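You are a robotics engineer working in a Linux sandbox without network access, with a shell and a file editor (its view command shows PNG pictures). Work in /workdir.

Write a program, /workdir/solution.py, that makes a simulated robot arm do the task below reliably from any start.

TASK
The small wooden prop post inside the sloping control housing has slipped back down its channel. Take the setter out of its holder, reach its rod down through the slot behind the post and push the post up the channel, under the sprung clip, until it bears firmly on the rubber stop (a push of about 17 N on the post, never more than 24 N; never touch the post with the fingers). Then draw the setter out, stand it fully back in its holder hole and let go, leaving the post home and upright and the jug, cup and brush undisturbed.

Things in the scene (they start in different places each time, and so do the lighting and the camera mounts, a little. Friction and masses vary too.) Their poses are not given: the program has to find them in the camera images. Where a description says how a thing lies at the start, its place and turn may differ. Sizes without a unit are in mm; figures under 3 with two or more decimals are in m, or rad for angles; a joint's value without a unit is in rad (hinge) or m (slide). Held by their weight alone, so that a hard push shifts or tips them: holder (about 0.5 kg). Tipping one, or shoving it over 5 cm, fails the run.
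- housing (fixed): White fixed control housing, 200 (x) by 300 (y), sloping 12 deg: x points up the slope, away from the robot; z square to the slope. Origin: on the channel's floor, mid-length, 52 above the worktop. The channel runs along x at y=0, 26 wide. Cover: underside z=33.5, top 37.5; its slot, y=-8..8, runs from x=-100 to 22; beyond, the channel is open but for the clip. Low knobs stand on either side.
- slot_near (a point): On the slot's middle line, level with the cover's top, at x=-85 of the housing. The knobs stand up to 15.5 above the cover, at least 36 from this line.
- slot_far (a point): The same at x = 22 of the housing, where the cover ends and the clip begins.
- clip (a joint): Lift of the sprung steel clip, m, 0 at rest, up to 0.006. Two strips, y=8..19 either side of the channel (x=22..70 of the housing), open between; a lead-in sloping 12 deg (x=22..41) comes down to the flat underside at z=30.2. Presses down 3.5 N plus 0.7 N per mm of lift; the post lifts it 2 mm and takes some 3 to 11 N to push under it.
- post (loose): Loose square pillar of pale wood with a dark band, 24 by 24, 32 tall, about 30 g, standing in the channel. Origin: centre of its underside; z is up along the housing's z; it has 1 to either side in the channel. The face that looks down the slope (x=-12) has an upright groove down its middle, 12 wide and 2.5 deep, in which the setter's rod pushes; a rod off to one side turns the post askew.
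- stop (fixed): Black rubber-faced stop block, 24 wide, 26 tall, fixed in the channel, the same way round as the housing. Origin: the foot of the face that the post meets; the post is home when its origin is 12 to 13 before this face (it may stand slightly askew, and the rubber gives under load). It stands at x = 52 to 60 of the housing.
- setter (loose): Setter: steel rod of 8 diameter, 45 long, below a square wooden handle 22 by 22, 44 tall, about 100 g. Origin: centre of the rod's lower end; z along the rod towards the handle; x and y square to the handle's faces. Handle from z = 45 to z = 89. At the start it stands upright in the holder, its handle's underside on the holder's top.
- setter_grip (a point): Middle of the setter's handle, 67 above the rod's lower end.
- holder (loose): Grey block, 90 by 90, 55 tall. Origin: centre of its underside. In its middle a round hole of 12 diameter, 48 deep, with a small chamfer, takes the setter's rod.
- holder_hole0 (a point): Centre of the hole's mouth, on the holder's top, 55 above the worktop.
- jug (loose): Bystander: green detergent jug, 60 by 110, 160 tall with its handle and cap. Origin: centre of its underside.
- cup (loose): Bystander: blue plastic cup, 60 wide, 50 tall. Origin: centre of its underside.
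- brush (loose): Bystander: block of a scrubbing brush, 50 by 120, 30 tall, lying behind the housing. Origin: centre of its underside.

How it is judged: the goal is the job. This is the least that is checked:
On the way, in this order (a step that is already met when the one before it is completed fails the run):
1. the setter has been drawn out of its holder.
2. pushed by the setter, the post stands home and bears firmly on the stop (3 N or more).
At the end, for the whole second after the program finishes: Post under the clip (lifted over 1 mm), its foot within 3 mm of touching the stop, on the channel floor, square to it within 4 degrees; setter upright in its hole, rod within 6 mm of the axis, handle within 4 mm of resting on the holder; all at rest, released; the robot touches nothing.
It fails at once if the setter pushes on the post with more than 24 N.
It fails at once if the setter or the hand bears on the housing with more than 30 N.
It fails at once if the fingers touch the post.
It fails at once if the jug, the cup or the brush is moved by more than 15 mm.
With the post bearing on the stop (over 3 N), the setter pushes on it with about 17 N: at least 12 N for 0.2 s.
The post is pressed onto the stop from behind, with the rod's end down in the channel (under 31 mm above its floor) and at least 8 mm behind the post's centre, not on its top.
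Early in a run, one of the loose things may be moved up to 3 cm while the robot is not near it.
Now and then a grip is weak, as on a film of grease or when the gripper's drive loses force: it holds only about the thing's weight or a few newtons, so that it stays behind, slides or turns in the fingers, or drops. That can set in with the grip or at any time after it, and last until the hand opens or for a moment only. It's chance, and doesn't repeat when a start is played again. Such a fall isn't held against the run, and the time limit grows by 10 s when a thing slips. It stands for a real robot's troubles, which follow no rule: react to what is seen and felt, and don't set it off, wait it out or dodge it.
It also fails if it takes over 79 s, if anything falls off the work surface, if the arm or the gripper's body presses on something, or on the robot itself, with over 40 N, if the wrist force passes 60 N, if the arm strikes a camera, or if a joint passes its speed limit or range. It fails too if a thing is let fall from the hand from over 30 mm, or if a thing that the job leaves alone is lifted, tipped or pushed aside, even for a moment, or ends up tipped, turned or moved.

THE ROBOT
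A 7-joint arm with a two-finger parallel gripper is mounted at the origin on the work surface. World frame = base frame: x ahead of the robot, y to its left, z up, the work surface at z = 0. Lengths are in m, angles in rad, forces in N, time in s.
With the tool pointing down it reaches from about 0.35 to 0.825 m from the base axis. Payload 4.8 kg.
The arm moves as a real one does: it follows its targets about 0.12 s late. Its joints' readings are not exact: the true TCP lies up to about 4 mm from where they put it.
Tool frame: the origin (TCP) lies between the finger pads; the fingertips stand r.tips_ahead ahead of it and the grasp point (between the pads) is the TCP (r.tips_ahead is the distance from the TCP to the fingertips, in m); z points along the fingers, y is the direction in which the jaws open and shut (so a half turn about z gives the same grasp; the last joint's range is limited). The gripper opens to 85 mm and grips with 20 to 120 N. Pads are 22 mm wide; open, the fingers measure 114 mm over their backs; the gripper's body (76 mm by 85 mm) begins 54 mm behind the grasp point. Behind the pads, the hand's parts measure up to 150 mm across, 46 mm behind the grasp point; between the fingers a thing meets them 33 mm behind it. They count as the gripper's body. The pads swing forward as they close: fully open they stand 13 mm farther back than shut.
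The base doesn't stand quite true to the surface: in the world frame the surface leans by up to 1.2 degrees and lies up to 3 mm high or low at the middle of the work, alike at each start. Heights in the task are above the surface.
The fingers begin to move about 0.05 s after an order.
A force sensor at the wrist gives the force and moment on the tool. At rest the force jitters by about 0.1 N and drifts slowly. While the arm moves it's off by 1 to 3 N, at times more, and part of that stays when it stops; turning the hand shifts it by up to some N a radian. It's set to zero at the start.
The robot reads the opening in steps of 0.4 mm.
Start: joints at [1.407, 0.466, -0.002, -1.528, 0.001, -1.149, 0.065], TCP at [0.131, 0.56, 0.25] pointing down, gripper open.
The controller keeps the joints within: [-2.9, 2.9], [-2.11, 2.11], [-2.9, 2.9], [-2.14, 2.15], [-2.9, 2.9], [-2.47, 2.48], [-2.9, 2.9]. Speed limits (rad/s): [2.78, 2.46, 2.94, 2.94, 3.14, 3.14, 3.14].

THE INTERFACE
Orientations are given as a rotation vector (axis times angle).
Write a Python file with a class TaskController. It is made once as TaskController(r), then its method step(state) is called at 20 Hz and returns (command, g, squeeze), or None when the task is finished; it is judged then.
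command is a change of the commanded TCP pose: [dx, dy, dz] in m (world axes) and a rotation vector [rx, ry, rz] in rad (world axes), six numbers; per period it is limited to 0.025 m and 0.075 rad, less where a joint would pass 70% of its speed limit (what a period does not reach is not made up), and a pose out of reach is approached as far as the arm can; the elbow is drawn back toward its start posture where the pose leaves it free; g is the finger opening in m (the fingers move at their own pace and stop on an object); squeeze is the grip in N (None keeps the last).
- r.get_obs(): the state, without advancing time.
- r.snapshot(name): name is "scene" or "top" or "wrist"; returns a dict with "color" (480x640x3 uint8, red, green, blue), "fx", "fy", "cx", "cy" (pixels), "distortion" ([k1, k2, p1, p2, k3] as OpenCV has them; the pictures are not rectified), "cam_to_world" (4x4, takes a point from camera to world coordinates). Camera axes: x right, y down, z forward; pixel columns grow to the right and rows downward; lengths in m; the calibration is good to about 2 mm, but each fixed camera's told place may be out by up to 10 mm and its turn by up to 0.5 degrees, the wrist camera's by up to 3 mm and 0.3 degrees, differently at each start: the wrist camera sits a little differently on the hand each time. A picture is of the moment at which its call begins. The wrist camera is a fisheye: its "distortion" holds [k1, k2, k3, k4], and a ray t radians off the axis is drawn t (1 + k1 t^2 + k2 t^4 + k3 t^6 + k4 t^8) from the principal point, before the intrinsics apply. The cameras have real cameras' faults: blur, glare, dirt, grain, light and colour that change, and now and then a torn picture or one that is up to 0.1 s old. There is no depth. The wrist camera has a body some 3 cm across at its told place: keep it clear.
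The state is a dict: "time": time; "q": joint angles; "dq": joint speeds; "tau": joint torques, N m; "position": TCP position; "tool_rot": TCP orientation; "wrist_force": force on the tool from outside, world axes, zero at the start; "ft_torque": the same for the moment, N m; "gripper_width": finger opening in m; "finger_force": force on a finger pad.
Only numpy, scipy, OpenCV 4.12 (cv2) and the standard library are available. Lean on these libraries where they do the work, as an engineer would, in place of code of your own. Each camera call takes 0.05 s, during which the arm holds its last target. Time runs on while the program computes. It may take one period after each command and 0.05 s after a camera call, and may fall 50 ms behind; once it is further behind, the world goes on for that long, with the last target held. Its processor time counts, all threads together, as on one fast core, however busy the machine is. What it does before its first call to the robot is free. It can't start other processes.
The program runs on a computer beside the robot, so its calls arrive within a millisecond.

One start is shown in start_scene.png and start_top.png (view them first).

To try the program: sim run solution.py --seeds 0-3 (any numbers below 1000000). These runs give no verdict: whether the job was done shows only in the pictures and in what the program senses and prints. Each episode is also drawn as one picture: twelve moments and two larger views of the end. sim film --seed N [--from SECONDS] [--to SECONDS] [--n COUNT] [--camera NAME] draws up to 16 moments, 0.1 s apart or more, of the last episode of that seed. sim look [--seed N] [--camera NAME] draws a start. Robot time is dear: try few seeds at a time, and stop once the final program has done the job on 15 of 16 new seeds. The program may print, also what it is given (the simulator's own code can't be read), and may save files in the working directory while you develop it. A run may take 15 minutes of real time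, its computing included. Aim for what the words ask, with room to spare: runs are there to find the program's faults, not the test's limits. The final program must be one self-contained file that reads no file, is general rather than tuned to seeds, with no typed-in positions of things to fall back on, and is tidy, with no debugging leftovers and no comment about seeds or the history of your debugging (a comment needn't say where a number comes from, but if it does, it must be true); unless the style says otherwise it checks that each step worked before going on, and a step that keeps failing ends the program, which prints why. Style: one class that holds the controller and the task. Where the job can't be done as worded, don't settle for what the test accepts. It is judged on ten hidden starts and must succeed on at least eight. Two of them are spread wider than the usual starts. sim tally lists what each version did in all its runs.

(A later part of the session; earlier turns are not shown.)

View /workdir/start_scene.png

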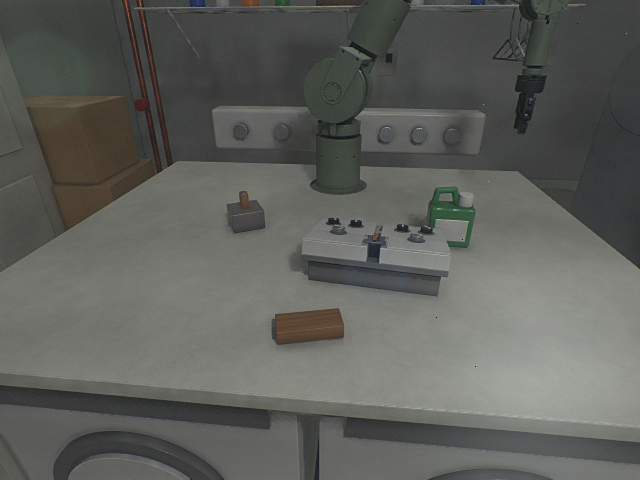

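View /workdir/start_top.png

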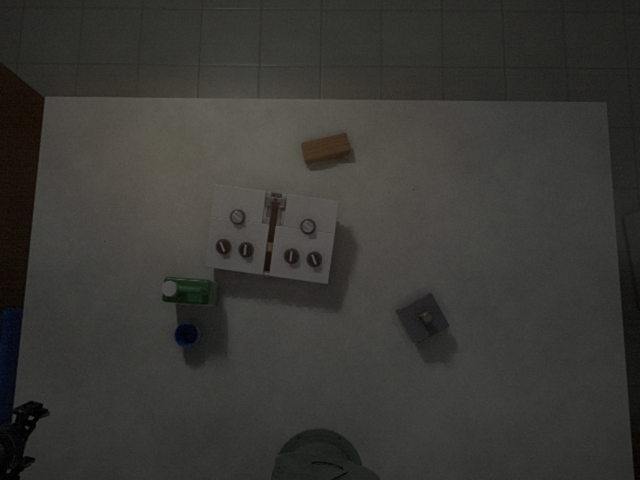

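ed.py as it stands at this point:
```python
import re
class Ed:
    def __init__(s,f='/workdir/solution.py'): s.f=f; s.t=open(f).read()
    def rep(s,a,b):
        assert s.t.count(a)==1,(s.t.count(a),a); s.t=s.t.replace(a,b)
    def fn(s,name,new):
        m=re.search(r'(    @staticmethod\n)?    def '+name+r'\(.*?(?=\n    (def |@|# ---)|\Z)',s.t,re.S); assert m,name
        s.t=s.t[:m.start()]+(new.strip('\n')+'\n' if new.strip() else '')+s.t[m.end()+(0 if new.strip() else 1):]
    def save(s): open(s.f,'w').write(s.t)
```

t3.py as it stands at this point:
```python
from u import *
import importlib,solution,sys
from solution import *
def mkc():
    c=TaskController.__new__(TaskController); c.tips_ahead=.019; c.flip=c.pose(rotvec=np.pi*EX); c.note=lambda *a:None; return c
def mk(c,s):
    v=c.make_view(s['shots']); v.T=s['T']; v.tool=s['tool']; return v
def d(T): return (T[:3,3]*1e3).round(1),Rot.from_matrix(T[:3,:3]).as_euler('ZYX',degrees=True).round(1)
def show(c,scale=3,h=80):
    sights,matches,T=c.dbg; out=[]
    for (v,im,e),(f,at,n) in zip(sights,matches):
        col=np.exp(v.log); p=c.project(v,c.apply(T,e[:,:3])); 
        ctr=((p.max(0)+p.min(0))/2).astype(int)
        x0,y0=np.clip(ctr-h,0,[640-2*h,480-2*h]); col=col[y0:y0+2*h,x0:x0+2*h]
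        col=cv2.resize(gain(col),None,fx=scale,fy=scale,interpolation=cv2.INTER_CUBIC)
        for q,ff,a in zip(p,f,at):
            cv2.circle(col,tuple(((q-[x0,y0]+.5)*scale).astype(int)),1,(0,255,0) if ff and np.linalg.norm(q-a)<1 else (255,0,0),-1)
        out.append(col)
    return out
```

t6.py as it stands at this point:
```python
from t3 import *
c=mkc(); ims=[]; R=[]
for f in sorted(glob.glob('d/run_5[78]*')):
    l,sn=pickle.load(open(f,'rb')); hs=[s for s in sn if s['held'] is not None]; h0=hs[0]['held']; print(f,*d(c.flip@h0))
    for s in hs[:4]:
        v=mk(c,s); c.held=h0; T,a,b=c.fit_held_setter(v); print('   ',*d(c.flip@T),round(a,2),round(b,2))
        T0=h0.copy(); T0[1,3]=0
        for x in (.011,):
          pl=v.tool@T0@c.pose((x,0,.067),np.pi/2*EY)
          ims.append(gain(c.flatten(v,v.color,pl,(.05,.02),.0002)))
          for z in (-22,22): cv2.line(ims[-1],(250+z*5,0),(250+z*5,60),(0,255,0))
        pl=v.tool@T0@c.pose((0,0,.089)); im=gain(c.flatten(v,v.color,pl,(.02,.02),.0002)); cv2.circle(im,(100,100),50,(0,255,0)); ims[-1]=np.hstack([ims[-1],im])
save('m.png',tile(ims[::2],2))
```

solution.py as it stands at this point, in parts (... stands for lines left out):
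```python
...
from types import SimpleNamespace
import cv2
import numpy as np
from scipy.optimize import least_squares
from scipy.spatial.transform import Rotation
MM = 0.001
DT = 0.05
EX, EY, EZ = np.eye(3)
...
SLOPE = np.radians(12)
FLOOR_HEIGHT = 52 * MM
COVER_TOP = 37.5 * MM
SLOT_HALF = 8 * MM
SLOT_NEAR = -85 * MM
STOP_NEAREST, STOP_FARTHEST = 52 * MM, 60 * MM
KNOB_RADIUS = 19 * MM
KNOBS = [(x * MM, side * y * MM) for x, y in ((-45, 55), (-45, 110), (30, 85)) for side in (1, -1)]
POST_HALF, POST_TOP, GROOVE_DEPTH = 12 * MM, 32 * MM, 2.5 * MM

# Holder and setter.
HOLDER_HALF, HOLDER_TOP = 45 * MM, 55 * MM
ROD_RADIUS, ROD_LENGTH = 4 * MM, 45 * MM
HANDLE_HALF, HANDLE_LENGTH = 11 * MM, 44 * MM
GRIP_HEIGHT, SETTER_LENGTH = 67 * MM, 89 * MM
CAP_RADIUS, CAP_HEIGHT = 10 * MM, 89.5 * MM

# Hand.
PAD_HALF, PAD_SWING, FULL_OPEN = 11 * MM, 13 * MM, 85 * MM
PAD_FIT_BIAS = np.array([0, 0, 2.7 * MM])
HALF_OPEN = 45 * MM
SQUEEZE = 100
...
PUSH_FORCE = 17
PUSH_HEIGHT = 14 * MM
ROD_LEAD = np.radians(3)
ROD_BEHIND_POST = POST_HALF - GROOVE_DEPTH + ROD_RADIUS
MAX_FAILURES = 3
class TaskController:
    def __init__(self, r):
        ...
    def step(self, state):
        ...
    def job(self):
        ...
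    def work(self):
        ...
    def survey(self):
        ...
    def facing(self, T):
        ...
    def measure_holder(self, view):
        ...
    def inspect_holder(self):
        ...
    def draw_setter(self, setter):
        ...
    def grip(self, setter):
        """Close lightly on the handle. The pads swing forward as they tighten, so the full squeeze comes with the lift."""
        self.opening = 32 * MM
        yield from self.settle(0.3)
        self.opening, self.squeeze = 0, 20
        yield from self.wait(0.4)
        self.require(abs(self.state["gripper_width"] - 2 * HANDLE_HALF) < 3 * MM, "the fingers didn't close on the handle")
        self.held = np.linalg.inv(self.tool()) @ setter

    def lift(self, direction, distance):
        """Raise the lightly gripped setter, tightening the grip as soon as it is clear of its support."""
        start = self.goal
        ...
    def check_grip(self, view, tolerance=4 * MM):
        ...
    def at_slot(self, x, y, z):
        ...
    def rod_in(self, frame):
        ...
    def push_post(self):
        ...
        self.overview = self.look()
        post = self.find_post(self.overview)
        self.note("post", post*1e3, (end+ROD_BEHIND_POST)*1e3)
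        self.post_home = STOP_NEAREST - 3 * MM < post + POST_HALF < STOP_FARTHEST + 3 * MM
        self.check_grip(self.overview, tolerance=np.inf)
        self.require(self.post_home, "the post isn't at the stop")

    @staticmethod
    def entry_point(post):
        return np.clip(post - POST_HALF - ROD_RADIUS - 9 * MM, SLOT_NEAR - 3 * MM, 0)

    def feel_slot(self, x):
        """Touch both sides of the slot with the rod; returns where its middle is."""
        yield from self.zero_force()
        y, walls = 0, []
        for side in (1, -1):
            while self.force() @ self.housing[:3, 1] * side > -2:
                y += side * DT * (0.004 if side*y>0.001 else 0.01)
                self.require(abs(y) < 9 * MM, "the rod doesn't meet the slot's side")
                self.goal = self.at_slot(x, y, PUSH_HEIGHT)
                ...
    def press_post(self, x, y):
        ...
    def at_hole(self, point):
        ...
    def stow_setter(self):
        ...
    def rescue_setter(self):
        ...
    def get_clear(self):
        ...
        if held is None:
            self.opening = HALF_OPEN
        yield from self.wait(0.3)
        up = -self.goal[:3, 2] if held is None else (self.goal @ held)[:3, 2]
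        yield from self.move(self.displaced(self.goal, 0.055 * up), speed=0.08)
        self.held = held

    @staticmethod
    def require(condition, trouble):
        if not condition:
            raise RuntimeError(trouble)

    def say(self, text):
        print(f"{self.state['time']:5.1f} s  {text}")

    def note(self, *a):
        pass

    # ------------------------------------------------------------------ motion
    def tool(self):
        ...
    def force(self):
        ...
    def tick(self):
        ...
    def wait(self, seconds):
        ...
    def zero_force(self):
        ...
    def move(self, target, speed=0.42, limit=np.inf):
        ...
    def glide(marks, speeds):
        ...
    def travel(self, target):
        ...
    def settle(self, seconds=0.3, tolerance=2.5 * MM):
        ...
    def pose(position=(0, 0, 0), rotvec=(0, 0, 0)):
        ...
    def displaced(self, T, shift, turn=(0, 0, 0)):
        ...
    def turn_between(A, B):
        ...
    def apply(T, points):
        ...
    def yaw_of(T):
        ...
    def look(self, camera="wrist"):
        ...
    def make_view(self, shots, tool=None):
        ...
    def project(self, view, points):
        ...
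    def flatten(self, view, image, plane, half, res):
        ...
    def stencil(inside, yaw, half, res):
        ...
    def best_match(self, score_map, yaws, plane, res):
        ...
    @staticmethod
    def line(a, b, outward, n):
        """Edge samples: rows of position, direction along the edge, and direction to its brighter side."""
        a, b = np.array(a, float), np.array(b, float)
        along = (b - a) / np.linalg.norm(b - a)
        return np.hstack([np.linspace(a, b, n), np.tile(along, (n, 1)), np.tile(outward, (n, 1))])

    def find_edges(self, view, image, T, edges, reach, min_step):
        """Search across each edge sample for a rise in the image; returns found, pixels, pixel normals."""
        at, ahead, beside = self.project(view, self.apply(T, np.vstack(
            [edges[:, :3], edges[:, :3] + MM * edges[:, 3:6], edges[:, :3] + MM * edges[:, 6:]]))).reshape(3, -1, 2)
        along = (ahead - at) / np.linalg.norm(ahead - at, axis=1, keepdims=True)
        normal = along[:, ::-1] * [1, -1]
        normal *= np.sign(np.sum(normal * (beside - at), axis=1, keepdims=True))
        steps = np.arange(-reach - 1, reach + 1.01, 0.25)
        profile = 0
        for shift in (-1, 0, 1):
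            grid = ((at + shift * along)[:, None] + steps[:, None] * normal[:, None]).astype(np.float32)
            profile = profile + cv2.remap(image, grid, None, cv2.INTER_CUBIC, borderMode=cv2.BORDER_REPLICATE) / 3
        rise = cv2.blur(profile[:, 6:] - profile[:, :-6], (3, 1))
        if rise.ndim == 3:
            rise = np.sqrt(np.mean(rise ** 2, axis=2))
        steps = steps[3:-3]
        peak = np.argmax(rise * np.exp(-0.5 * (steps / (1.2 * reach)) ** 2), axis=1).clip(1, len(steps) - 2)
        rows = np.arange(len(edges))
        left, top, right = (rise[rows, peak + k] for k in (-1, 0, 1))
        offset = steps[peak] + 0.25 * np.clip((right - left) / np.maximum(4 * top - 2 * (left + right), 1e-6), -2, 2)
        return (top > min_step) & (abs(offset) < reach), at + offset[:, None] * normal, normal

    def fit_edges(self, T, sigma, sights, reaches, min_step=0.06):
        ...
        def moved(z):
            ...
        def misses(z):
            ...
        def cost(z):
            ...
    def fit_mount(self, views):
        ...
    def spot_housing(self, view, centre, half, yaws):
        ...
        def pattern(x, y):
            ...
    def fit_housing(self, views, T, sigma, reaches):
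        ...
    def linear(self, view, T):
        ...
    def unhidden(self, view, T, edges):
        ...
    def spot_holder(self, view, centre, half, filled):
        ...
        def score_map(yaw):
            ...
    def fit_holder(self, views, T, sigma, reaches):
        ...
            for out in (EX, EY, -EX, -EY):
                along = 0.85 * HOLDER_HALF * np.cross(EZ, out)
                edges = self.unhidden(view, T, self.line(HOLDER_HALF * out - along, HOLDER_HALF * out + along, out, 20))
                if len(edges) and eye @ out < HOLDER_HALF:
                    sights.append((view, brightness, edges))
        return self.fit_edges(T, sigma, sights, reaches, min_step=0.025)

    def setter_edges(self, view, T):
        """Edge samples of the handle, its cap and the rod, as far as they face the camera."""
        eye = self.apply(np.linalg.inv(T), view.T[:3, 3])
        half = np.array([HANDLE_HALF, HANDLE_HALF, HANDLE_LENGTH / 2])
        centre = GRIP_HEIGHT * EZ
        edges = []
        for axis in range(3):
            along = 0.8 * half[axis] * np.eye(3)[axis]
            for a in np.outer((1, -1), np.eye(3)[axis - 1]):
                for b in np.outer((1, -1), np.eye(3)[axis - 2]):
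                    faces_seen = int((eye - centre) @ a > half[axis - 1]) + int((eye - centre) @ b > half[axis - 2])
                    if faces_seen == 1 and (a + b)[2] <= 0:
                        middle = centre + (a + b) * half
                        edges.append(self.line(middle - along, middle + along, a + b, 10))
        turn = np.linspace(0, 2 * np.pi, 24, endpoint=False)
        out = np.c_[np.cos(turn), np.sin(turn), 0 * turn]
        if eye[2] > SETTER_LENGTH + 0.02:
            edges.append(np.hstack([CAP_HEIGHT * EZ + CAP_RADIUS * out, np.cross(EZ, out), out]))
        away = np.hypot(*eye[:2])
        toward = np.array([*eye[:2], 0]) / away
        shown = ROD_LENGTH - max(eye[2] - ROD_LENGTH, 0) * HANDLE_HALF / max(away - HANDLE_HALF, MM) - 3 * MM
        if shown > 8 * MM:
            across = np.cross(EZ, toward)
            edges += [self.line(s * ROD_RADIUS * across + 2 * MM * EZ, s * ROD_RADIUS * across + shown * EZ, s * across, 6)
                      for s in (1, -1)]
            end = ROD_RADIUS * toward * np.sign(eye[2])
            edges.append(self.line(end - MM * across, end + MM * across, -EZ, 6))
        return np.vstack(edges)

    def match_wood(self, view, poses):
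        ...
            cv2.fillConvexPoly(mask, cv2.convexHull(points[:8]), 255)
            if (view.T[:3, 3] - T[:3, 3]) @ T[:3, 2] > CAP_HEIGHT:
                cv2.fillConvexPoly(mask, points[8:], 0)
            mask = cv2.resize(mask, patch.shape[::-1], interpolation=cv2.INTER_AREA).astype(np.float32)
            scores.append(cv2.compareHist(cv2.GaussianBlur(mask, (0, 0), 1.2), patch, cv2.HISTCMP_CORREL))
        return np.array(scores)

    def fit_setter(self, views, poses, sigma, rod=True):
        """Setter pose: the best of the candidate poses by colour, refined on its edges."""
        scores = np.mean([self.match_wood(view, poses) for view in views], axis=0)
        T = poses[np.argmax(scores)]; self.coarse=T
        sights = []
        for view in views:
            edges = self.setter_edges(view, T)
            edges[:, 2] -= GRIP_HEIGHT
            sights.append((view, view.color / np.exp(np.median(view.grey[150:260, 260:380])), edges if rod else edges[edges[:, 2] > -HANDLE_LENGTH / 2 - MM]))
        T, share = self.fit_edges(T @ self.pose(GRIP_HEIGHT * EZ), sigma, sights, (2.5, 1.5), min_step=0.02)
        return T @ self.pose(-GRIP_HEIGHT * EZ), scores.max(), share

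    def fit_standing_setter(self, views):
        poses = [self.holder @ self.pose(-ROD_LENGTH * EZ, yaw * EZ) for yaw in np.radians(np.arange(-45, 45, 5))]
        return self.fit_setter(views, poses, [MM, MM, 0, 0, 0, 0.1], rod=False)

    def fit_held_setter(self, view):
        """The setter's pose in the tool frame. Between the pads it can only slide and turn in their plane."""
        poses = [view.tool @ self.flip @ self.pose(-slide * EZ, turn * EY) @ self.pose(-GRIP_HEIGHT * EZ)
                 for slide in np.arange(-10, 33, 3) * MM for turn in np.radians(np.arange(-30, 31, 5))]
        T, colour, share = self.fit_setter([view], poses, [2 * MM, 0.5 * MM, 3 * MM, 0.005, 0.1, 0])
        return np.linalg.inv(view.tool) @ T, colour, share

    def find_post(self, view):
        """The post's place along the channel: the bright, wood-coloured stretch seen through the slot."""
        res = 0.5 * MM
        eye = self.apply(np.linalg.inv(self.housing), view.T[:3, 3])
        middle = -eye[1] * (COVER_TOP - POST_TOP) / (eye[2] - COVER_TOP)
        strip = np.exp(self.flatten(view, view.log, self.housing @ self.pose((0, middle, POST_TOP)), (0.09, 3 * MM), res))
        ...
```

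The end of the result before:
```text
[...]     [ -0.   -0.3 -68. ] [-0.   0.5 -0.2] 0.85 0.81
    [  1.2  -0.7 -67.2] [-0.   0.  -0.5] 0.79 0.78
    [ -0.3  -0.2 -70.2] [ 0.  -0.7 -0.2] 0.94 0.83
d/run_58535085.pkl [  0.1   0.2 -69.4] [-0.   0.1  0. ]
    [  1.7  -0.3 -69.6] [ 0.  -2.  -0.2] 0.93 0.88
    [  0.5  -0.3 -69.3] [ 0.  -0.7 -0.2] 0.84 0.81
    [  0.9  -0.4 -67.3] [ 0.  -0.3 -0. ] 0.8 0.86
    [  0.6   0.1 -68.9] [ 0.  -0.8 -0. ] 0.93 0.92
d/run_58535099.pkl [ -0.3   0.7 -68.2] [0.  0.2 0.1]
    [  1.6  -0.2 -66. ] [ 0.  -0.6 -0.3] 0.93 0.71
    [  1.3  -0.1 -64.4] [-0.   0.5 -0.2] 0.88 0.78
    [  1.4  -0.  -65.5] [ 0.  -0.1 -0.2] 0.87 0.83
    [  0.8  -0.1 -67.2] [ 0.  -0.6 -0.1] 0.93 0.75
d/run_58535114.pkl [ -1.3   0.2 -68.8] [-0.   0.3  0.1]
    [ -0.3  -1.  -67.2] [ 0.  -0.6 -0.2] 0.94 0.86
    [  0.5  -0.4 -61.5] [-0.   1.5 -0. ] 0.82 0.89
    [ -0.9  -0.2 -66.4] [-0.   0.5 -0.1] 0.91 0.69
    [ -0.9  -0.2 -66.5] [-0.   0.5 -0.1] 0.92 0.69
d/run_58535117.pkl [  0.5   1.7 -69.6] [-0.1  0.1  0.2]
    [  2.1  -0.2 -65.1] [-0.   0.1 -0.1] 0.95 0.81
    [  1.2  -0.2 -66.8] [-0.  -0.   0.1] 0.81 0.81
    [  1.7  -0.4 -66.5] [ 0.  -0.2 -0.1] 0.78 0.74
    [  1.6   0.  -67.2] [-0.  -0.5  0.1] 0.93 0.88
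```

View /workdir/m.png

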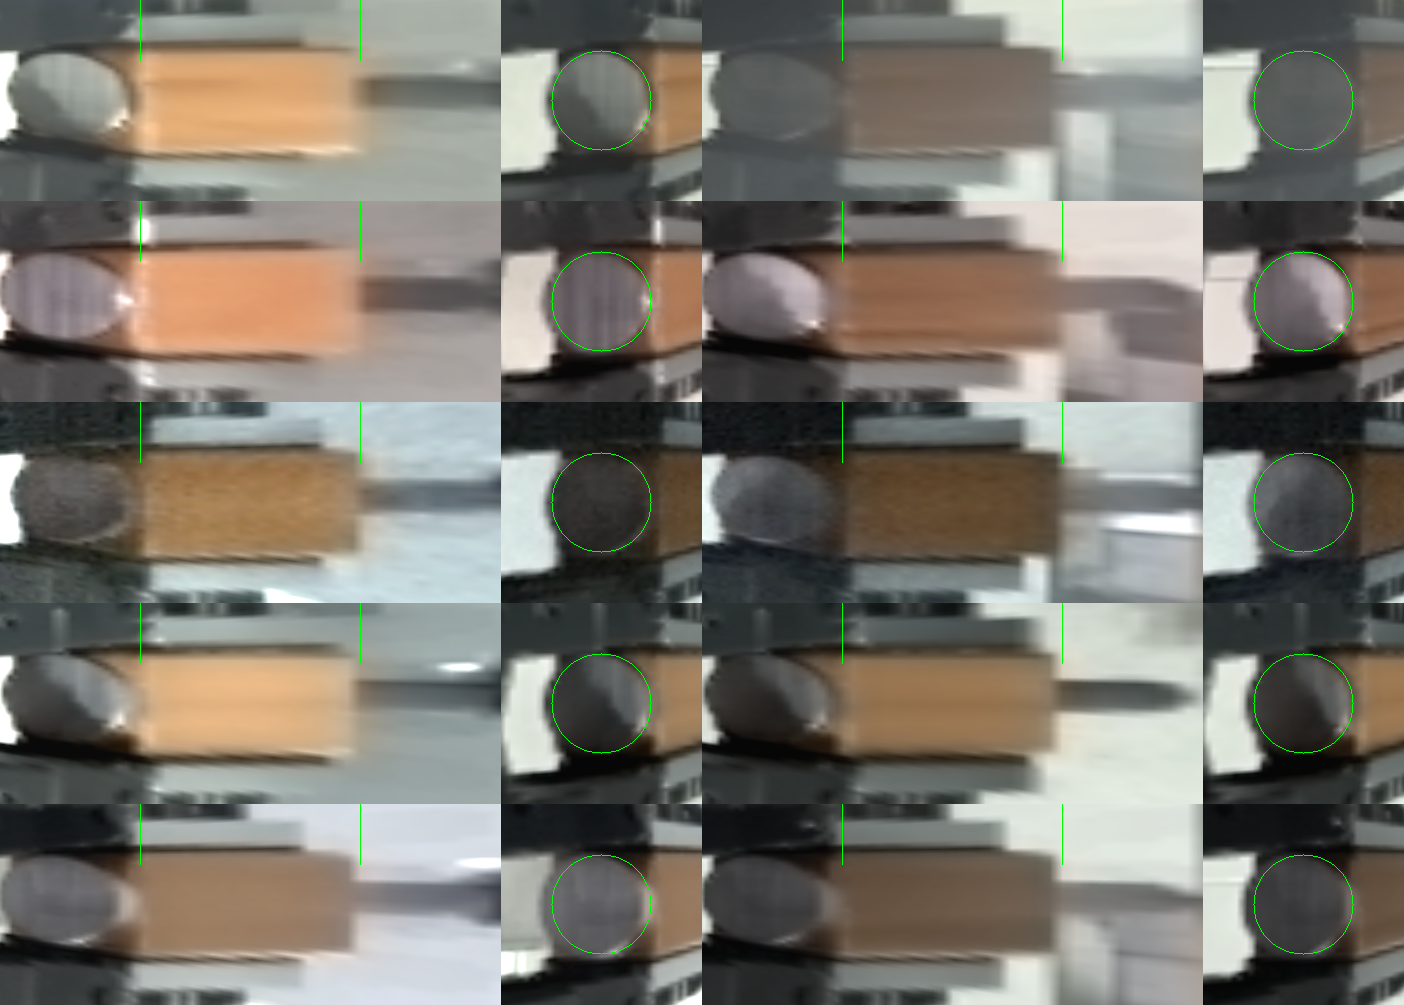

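```bash
cd /workdir; python3 - <<'E'
from ed import *
e=Ed()
e.rep("CAP_RADIUS, CAP_HEIGHT = 10 * MM, 89.5 * MM","CAP_RADIUS, CAP_HEIGHT = 10 * MM, 90 * MM")
e.fn('setter_edges','''
    def setter_edges(self, view, T, held):
        """Edge samples of the setter that face the camera, about the middle of its handle.

        For a held setter they are the rod and those edges of the handle that run from pad to pad.
        """
        eye = self.apply(np.linalg.inv(T), view.T[:3, 3]) - GRIP_HEIGHT * EZ
        half = np.array([HANDLE_HALF, HANDLE_HALF, HANDLE_LENGTH / 2])
        edges = []
        for axis in (1,) if held else range(3):
            along = 0.8 * half[axis] * np.eye(3)[axis]
            for a in np.outer((1, -1), np.eye(3)[axis - 1]):
                for b in np.outer((1, -1), np.eye(3)[axis - 2]):
                    faces_seen = int(eye @ a > half[axis - 1]) + int(eye @ b > half[axis - 2])
                    on_top = (a + b)[2] > 0
                    if (faces_seen == 1 and not (on_top and eye[2] > half[2])) or (held and faces_seen == 2):
                        edges.append(self.line((a + b) * half - along, (a + b) * half + along, a + b, 10))
        if eye[2] > half[2] + 0.02 and not held:
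            edges.append(self.ring((CAP_HEIGHT - GRIP_HEIGHT) * EZ, CAP_RADIUS))
        away = np.hypot(*eye[:2])
        shown = ROD_LENGTH - max(eye[2] + half[2], 0) * HANDLE_HALF / max(away - HANDLE_HALF, MM) - 3 * MM
        if shown > 8 * MM and self.apply(np.linalg.inv(self.holder), T[:3, 3])[2] != 1e9 and not self.in_hole(T):
            toward = np.array([*eye[:2], 0]) / away
            across, end = np.cross(EZ, toward), -GRIP_HEIGHT * EZ
            edges += [self.line(end + out * ROD_RADIUS + 2 * MM * EZ, end + out * ROD_RADIUS + shown * EZ, out, 6)
                      for out in (across, -across)]
            rim = end + ROD_RADIUS * toward * np.sign(eye[2] + GRIP_HEIGHT)
            edges.append(self.line(rim - MM * across, rim + MM * across, -EZ, 6))
        return np.vstack(edges)

    def in_hole(self, T):
        return np.linalg.norm(self.apply(np.linalg.inv(self.holder), T[:3, 3]) + ROD_LENGTH * EZ) < 5 * MM
'''.replace(" and self.apply(np.linalg.inv(self.holder), T[:3, 3])[2] != 1e9",""))
e.rep('''    def find_edges(''','''    @staticmethod
    def ring(centre, radius):
        turn = np.linspace(0, 2 * np.pi, 24, endpoint=False)
        out = np.c_[np.cos(turn), np.sin(turn), 0 * turn]
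        return np.hstack([centre + radius * out, np.cross(EZ, out), out])

    def find_edges(''')
e.fn('fit_setter','''
    def fit_setter(self, views, poses, sigma, held=False):
        """Setter pose: the best of the candidates by colour, refined on its edges. Returns the colour match too."""
        scores = np.mean([self.match_wood(view, poses) for view in views], axis=0)
        T = poses[np.argmax(scores)]
        sights = [(view, view.color / np.exp(np.median(view.grey[150:260, 260:380])), self.setter_edges(view, T, held))
                  for view in views]
        T, share = self.fit_edges(T @ self.pose(GRIP_HEIGHT * EZ), sigma, sights, (2.5, 1.5), min_step=0.02)
        return T @ self.pose(-GRIP_HEIGHT * EZ), scores.max(), share
''')
e.rep("[MM, MM, 0, 0, 0, 0.1], rod=False)","[MM, MM, 0, 0, 0, 0.1])")
e.fn('fit_held_setter','''
    def fit_held_setter(self, view):
        """The setter's pose in the tool frame. Between the pads it can slide along its length and turn."""
        poses = [view.tool @ self.pose(rotvec=turn * EY) @ self.held @ self.pose(-slide * EZ)
                 for slide in np.arange(-12, 33, 3) * MM for turn in np.radians(np.arange(-30, 31, 5))]
        T, colour, share = self.fit_setter([view], poses, [0.2 * MM, 0, 3 * MM, 0, 0.08, 0], held=True)
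        return np.linalg.inv(view.tool) @ T, colour, share
''')
e.rep('''        self.held = np.linalg.inv(self.tool()) @ setter
''','''        held = np.linalg.inv(self.tool()) @ setter
        middle, axis = self.apply(held, GRIP_HEIGHT * EZ), held[:3, 2]
        self.held = (self.pose(middle * [1, 0, 1], np.arctan2(-axis[0], -axis[2]) * EY) @ self.flip
                     @ self.pose(-GRIP_HEIGHT * EZ))
''')
e.save()
E
cat > t6.py <<'E'
from t3 import *
c=mkc(); ims=[]; R=[]
for f in sorted(glob.glob('d/run_5[78]*')):
    l,sn=pickle.load(open(f,'rb')); hs=[s for s in sn if s['held'] is not None]; h0=hs[0]['held']; print(f,*d(c.flip@h0))
    h0[1,3]=0; c.held=h0
    for s in hs[:4]:
        v=mk(c,s); c.holder=s['K']; T,a,b=c.fit_held_setter(v); print('   ',*d(c.flip@T),round(a,2),round(b,2))
E
python3 t6.py
```

```text
d/run_57563961.pkl [  0.   -0.1 -69.2] [0.  0.1 0. ]
    [  0.8  -0.  -68.9] [ 0.  -0.6  0. ] 0.94 0.87
    [ -0.6   0.  -69.4] [0.  0.6 0. ] 0.86 1.0
    [  0.3   0.  -70.1] [ 0.  -0.2  0. ] 0.81 0.87
    [  0.1  -0.  -68.6] [0. 0. 0.] 0.94 0.97
d/run_58535085.pkl [  0.1   0.2 -69.4] [-0.   0.1  0. ]
    [  1.8  -0.  -68.9] [-0.  -1.5  0. ] 0.94 0.97
    [  0.8  -0.  -68.3] [-0.  -0.6  0. ] 0.85 0.84
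    [  0.6  -0.  -68.4] [-0.  -0.4  0. ] 0.81 0.84
    [  0.8  -0.  -68.4] [-0.  -0.6  0. ] 0.94 0.95
d/run_58535099.pkl [ -0.3   0.7 -68.2] [0.  0.2 0.1]
    [  0.   0. -69.] [ 0.  -0.2  0.1] 0.93 1.0
    [ -0.3   0.  -68.9] [0.  0.1 0.1] 0.89 1.0
    [ -0.2   0.  -69.1] [0.  0.1 0.1] 0.88 0.92
    [  0.    0.  -68.6] [ 0.  -0.1  0.1] 0.94 0.97
d/run_58535114.pkl [ -1.3   0.2 -68.8] [-0.   0.3  0.1]
    [ -1.2  -0.  -68.3] [-0.   0.1  0.1] 0.94 0.76
    [ -1.6  -0.  -67.9] [-0.   0.5  0.1] 0.83 0.92
    [ -1.6  -0.  -68.2] [-0.   0.5  0.1] 0.92 0.95
    [ -1.5  -0.  -68.2] [-0.   0.5  0.1] 0.93 0.92
d/run_58535117.pkl [  0.5   1.7 -69.6] [-0.1  0.1  0.2]
    [  1.   -0.  -68.4] [-0.1 -0.4  0.2] 0.95 0.87
    [  3.1  -0.  -67.3] [-0.1 -2.2  0.2] 0.83 0.82
    [  2.5  -0.  -68.1] [-0.1 -1.7  0.2] 0.8 0.79
    [  1.4  -0.  -67.8] [-0.1 -0.7  0.2] 0.95 0.82
```

```bash
cd /workdir; python3 - <<'E'
from ed import *
e=Ed()
e.fn('fit_setter','''
    def fit_setter(self, views, poses, sigma, held=False):
        """Setter pose: the best of the candidates by colour, refined on its edges. Returns the colour match too.

        A held setter is taken to be at the first candidate unless another matches clearly better.
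        """
        scores = np.mean([self.match_wood(view, poses) for view in views], axis=0)
        T = poses[0 if held and scores[0] > scores.max() - 0.04 else np.argmax(scores)]
        if held: self.note('   cs',scores[0],scores.max())
        sights = [(view, view.color / np.exp(np.median(view.grey[150:260, 260:380])), self.setter_edges(view, T, held))
                  for view in views]
        T, share = self.fit_edges(T @ self.pose(GRIP_HEIGHT * EZ), sigma, sights, (3, 2, 1.5), min_step=0.02)
        return T @ self.pose(-GRIP_HEIGHT * EZ), scores.max(), share
''')
e.rep('''        poses = [view.tool @ self.pose(rotvec=turn * EY) @ self.held @ self.pose(-slide * EZ)
                 for slide in np.arange(-12, 33, 3) * MM for turn in np.radians(np.arange(-30, 31, 5))]
        T, colour, share = self.fit_setter([view], poses,''','''        poses = [view.tool @ self.pose(rotvec=turn * EY) @ self.held @ self.pose(-slide * EZ)
                 for slide in np.arange(-12, 33, 3) * MM for turn in np.radians(np.arange(-32, 33, 4))]
        T, colour, share = self.fit_setter([view], [view.tool @ self.held] + poses,''')
e.save()
E
sed -i 's/c=mkc(); ims/c=mkc(); c.note=print; ims/' t6.py; python3 t6.py | paste - - 
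```

```text
d/run_57563961.pkl [  0.   -0.1 -69.2] [0.  0.1 0. ]	   cs 0.943780718328668 0.943780718328668
    [  0.8  -0.  -68.9] [ 0.  -0.6  0. ] 0.94 0.87	   cs 0.8544550678893106 0.8616475213508084
    [ -0.6   0.  -69.3] [0.  0.6 0. ] 0.86 1.0	   cs 0.7994028377753044 0.8084286778085585
    [ -0.2   0.  -69.8] [0.  0.2 0. ] 0.81 0.84	   cs 0.9415497200574156 0.9415497200574156
    [  0.1  -0.  -68.6] [0. 0. 0.] 0.94 0.97	d/run_58535085.pkl [  0.1   0.2 -69.4] [-0.   0.1  0. ]
   cs 0.937343911166355 0.937343911166355	    [  1.8  -0.  -68.9] [-0.  -1.5  0. ] 0.94 0.97
   cs 0.8481443900804875 0.8481443900804875	    [  0.8  -0.  -68.3] [-0.  -0.6  0. ] 0.85 0.84
   cs 0.8092165562127484 0.8092165562127484	    [  0.7  -0.  -68.3] [-0.  -0.4  0. ] 0.81 0.82
   cs 0.9379016421639351 0.9379016421639351	    [  0.8  -0.  -68.4] [-0.  -0.6  0. ] 0.94 0.95
d/run_58535099.pkl [ -0.3   0.7 -68.2] [0.  0.2 0.1]	   cs 0.9324132520828738 0.9324132520828738
    [  0.1   0.  -69. ] [ 0.  -0.2  0.1] 0.93 1.0	   cs 0.8911135211145248 0.8911135211145248
    [ -0.2   0.  -68.9] [0.  0.1 0.1] 0.89 1.0	   cs 0.8803675765144526 0.8803675765144526
    [ -0.2   0.  -69.1] [0.  0.1 0.1] 0.88 0.89	   cs 0.9401451170625582 0.9401451170625582
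    [  0.    0.  -68.6] [ 0.  -0.1  0.1] 0.94 0.97	d/run_58535114.pkl [ -1.3   0.2 -68.8] [-0.   0.3  0.1]
   cs 0.939732744971554 0.939732744971554	    [ -1.1  -0.  -68.3] [-0.   0.1  0.1] 0.94 0.76
   cs 0.8313780442264538 0.8313780442264538	    [ -1.6  -0.  -67.9] [-0.   0.5  0.1] 0.83 0.92
   cs 0.9226490965436746 0.9226490965436746	    [ -1.6  -0.  -68.2] [-0.   0.5  0.1] 0.92 0.95
   cs 0.9345026452298578 0.9345026452298578	    [ -1.5  -0.  -68.2] [-0.   0.5  0.1] 0.93 0.92
d/run_58535117.pkl [  0.5   1.7 -69.6] [-0.1  0.1  0.2]	   cs 0.9536028425487177 0.9536028425487177
    [  1.1  -0.  -68.4] [-0.1 -0.4  0.2] 0.95 0.87	   cs 0.8286244618166014 0.8286244618166014
    [  3.3  -0.  -67.1] [-0.1 -2.3  0.2] 0.83 0.84	   cs 0.7965727212418382 0.7965727212418382
    [  3.2  -0.  -67.2] [-0.1 -2.3  0.2] 0.8 0.74	   cs 0.948590568380203 0.948590568380203
    [  2.2  -0.  -66.6] [-0.1 -1.4  0.2] 0.95 0.92
```

```bash
cd /workdir; cat > t7.py <<'E'
from t3 import *
c=mkc(); ims=[]
for f in ['d/run_58535117.pkl','d/run_58535085.pkl']:
    l,sn=pickle.load(open(f,'rb')); hs=[s for s in sn if s['held'] is not None]; h0=hs[0]['held']
    h0[1,3]=0; c.held=h0
    for s in hs[:4]:
        v=mk(c,s); c.holder=s['K']; T,a,b=c.fit_held_setter(v); im=show(c,8,30)[0]
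        ims.append(im)
        sights,m,T=c.dbg; e=sights[0][2]; f_,at,n=m[0]; r=((at-c.project(v,c.apply(v.tool@h0@c.pose(.067*EZ),e[:,:3])))*n).sum(1); print((r*np.sign(n[:,1]))[:20].round(1),(r*np.sign(n[:,1]))[-6:].round(1))
save('m.png',tile(ims,4))
E
python3 t7.py
```

View /workdir/m.png

```text
[1.  1.8 1.6 0.9 3.  3.  3.  0.1 0.2 0.5 0.5 0.5 0.5 0.8 0.5 0.5 0.5 0.5 0.5 0.6] [-0.2 -0.3 -0.3 -0.3 -0.3 -0.2]
[1.7 1.9 1.5 3.1 2.9 3.  3.2 1.2 1.2 1.2 0.5 0.5 0.5 0.5 0.6 0.5 0.5 0.5 0.5 0.6] [-1.5 -1.5 -1.5 -1.5 -1.5 -1.5]
[1.8 1.8 1.5 3.1 2.9 3.  3.2 1.1 1.1 1.1 0.5 0.5 0.5 0.5 0.5 0.5 0.4 0.4 0.4 0.4] [-1.5 -1.5 -1.5 -1.5 -1.4 -1.3]
[3.2 2.8 4.3 3.4 2.9 2.8 3.4 4.5 1.7 3.6 0.5 0.5 0.5 0.5 0.6 0.5 0.5 0.5 0.5 0.6] [-0.2 -0.3 -0.3 -0.3 -0.3 -0.2]
[0.7 1.  1.1 0.8 1.4 3.  1.2 1.6 1.5 1.1 0.  0.  0.  0.  0.  0.1 0.1 0.  0.1 0.1] [-1.3 -1.3 -1.3 -1.3 -1.4 -1.4]
[1.1 1.1 1.4 3.  2.7 2.9 2.7 3.  1.2 1.1 0.2 0.1 0.1 0.2 1.3 0.  0.1 0.1 0.1 0.3] [-0.2 -0.2 -0.2 -0.2 -0.2 -0.1]
[ 0.9  1.   1.4  2.9  2.9  2.9  2.6  2.9  1.2  1.   0.2  0.1  0.2  0.2  0.3 -0.1 -0.  -0.   0.   0.2] [ 0.1  0.   0.   0.1  0.1 -1.4]
[0.7 0.9 1.2 0.8 0.1 1.6 2.1 1.6 1.5 1.  0.1 0.1 0.2 0.  0.1 0.1 0.1 0.1 0.2 0.4] [-0.2 -0.2 -0.2 -0.2 -0.2 -0.1]
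```

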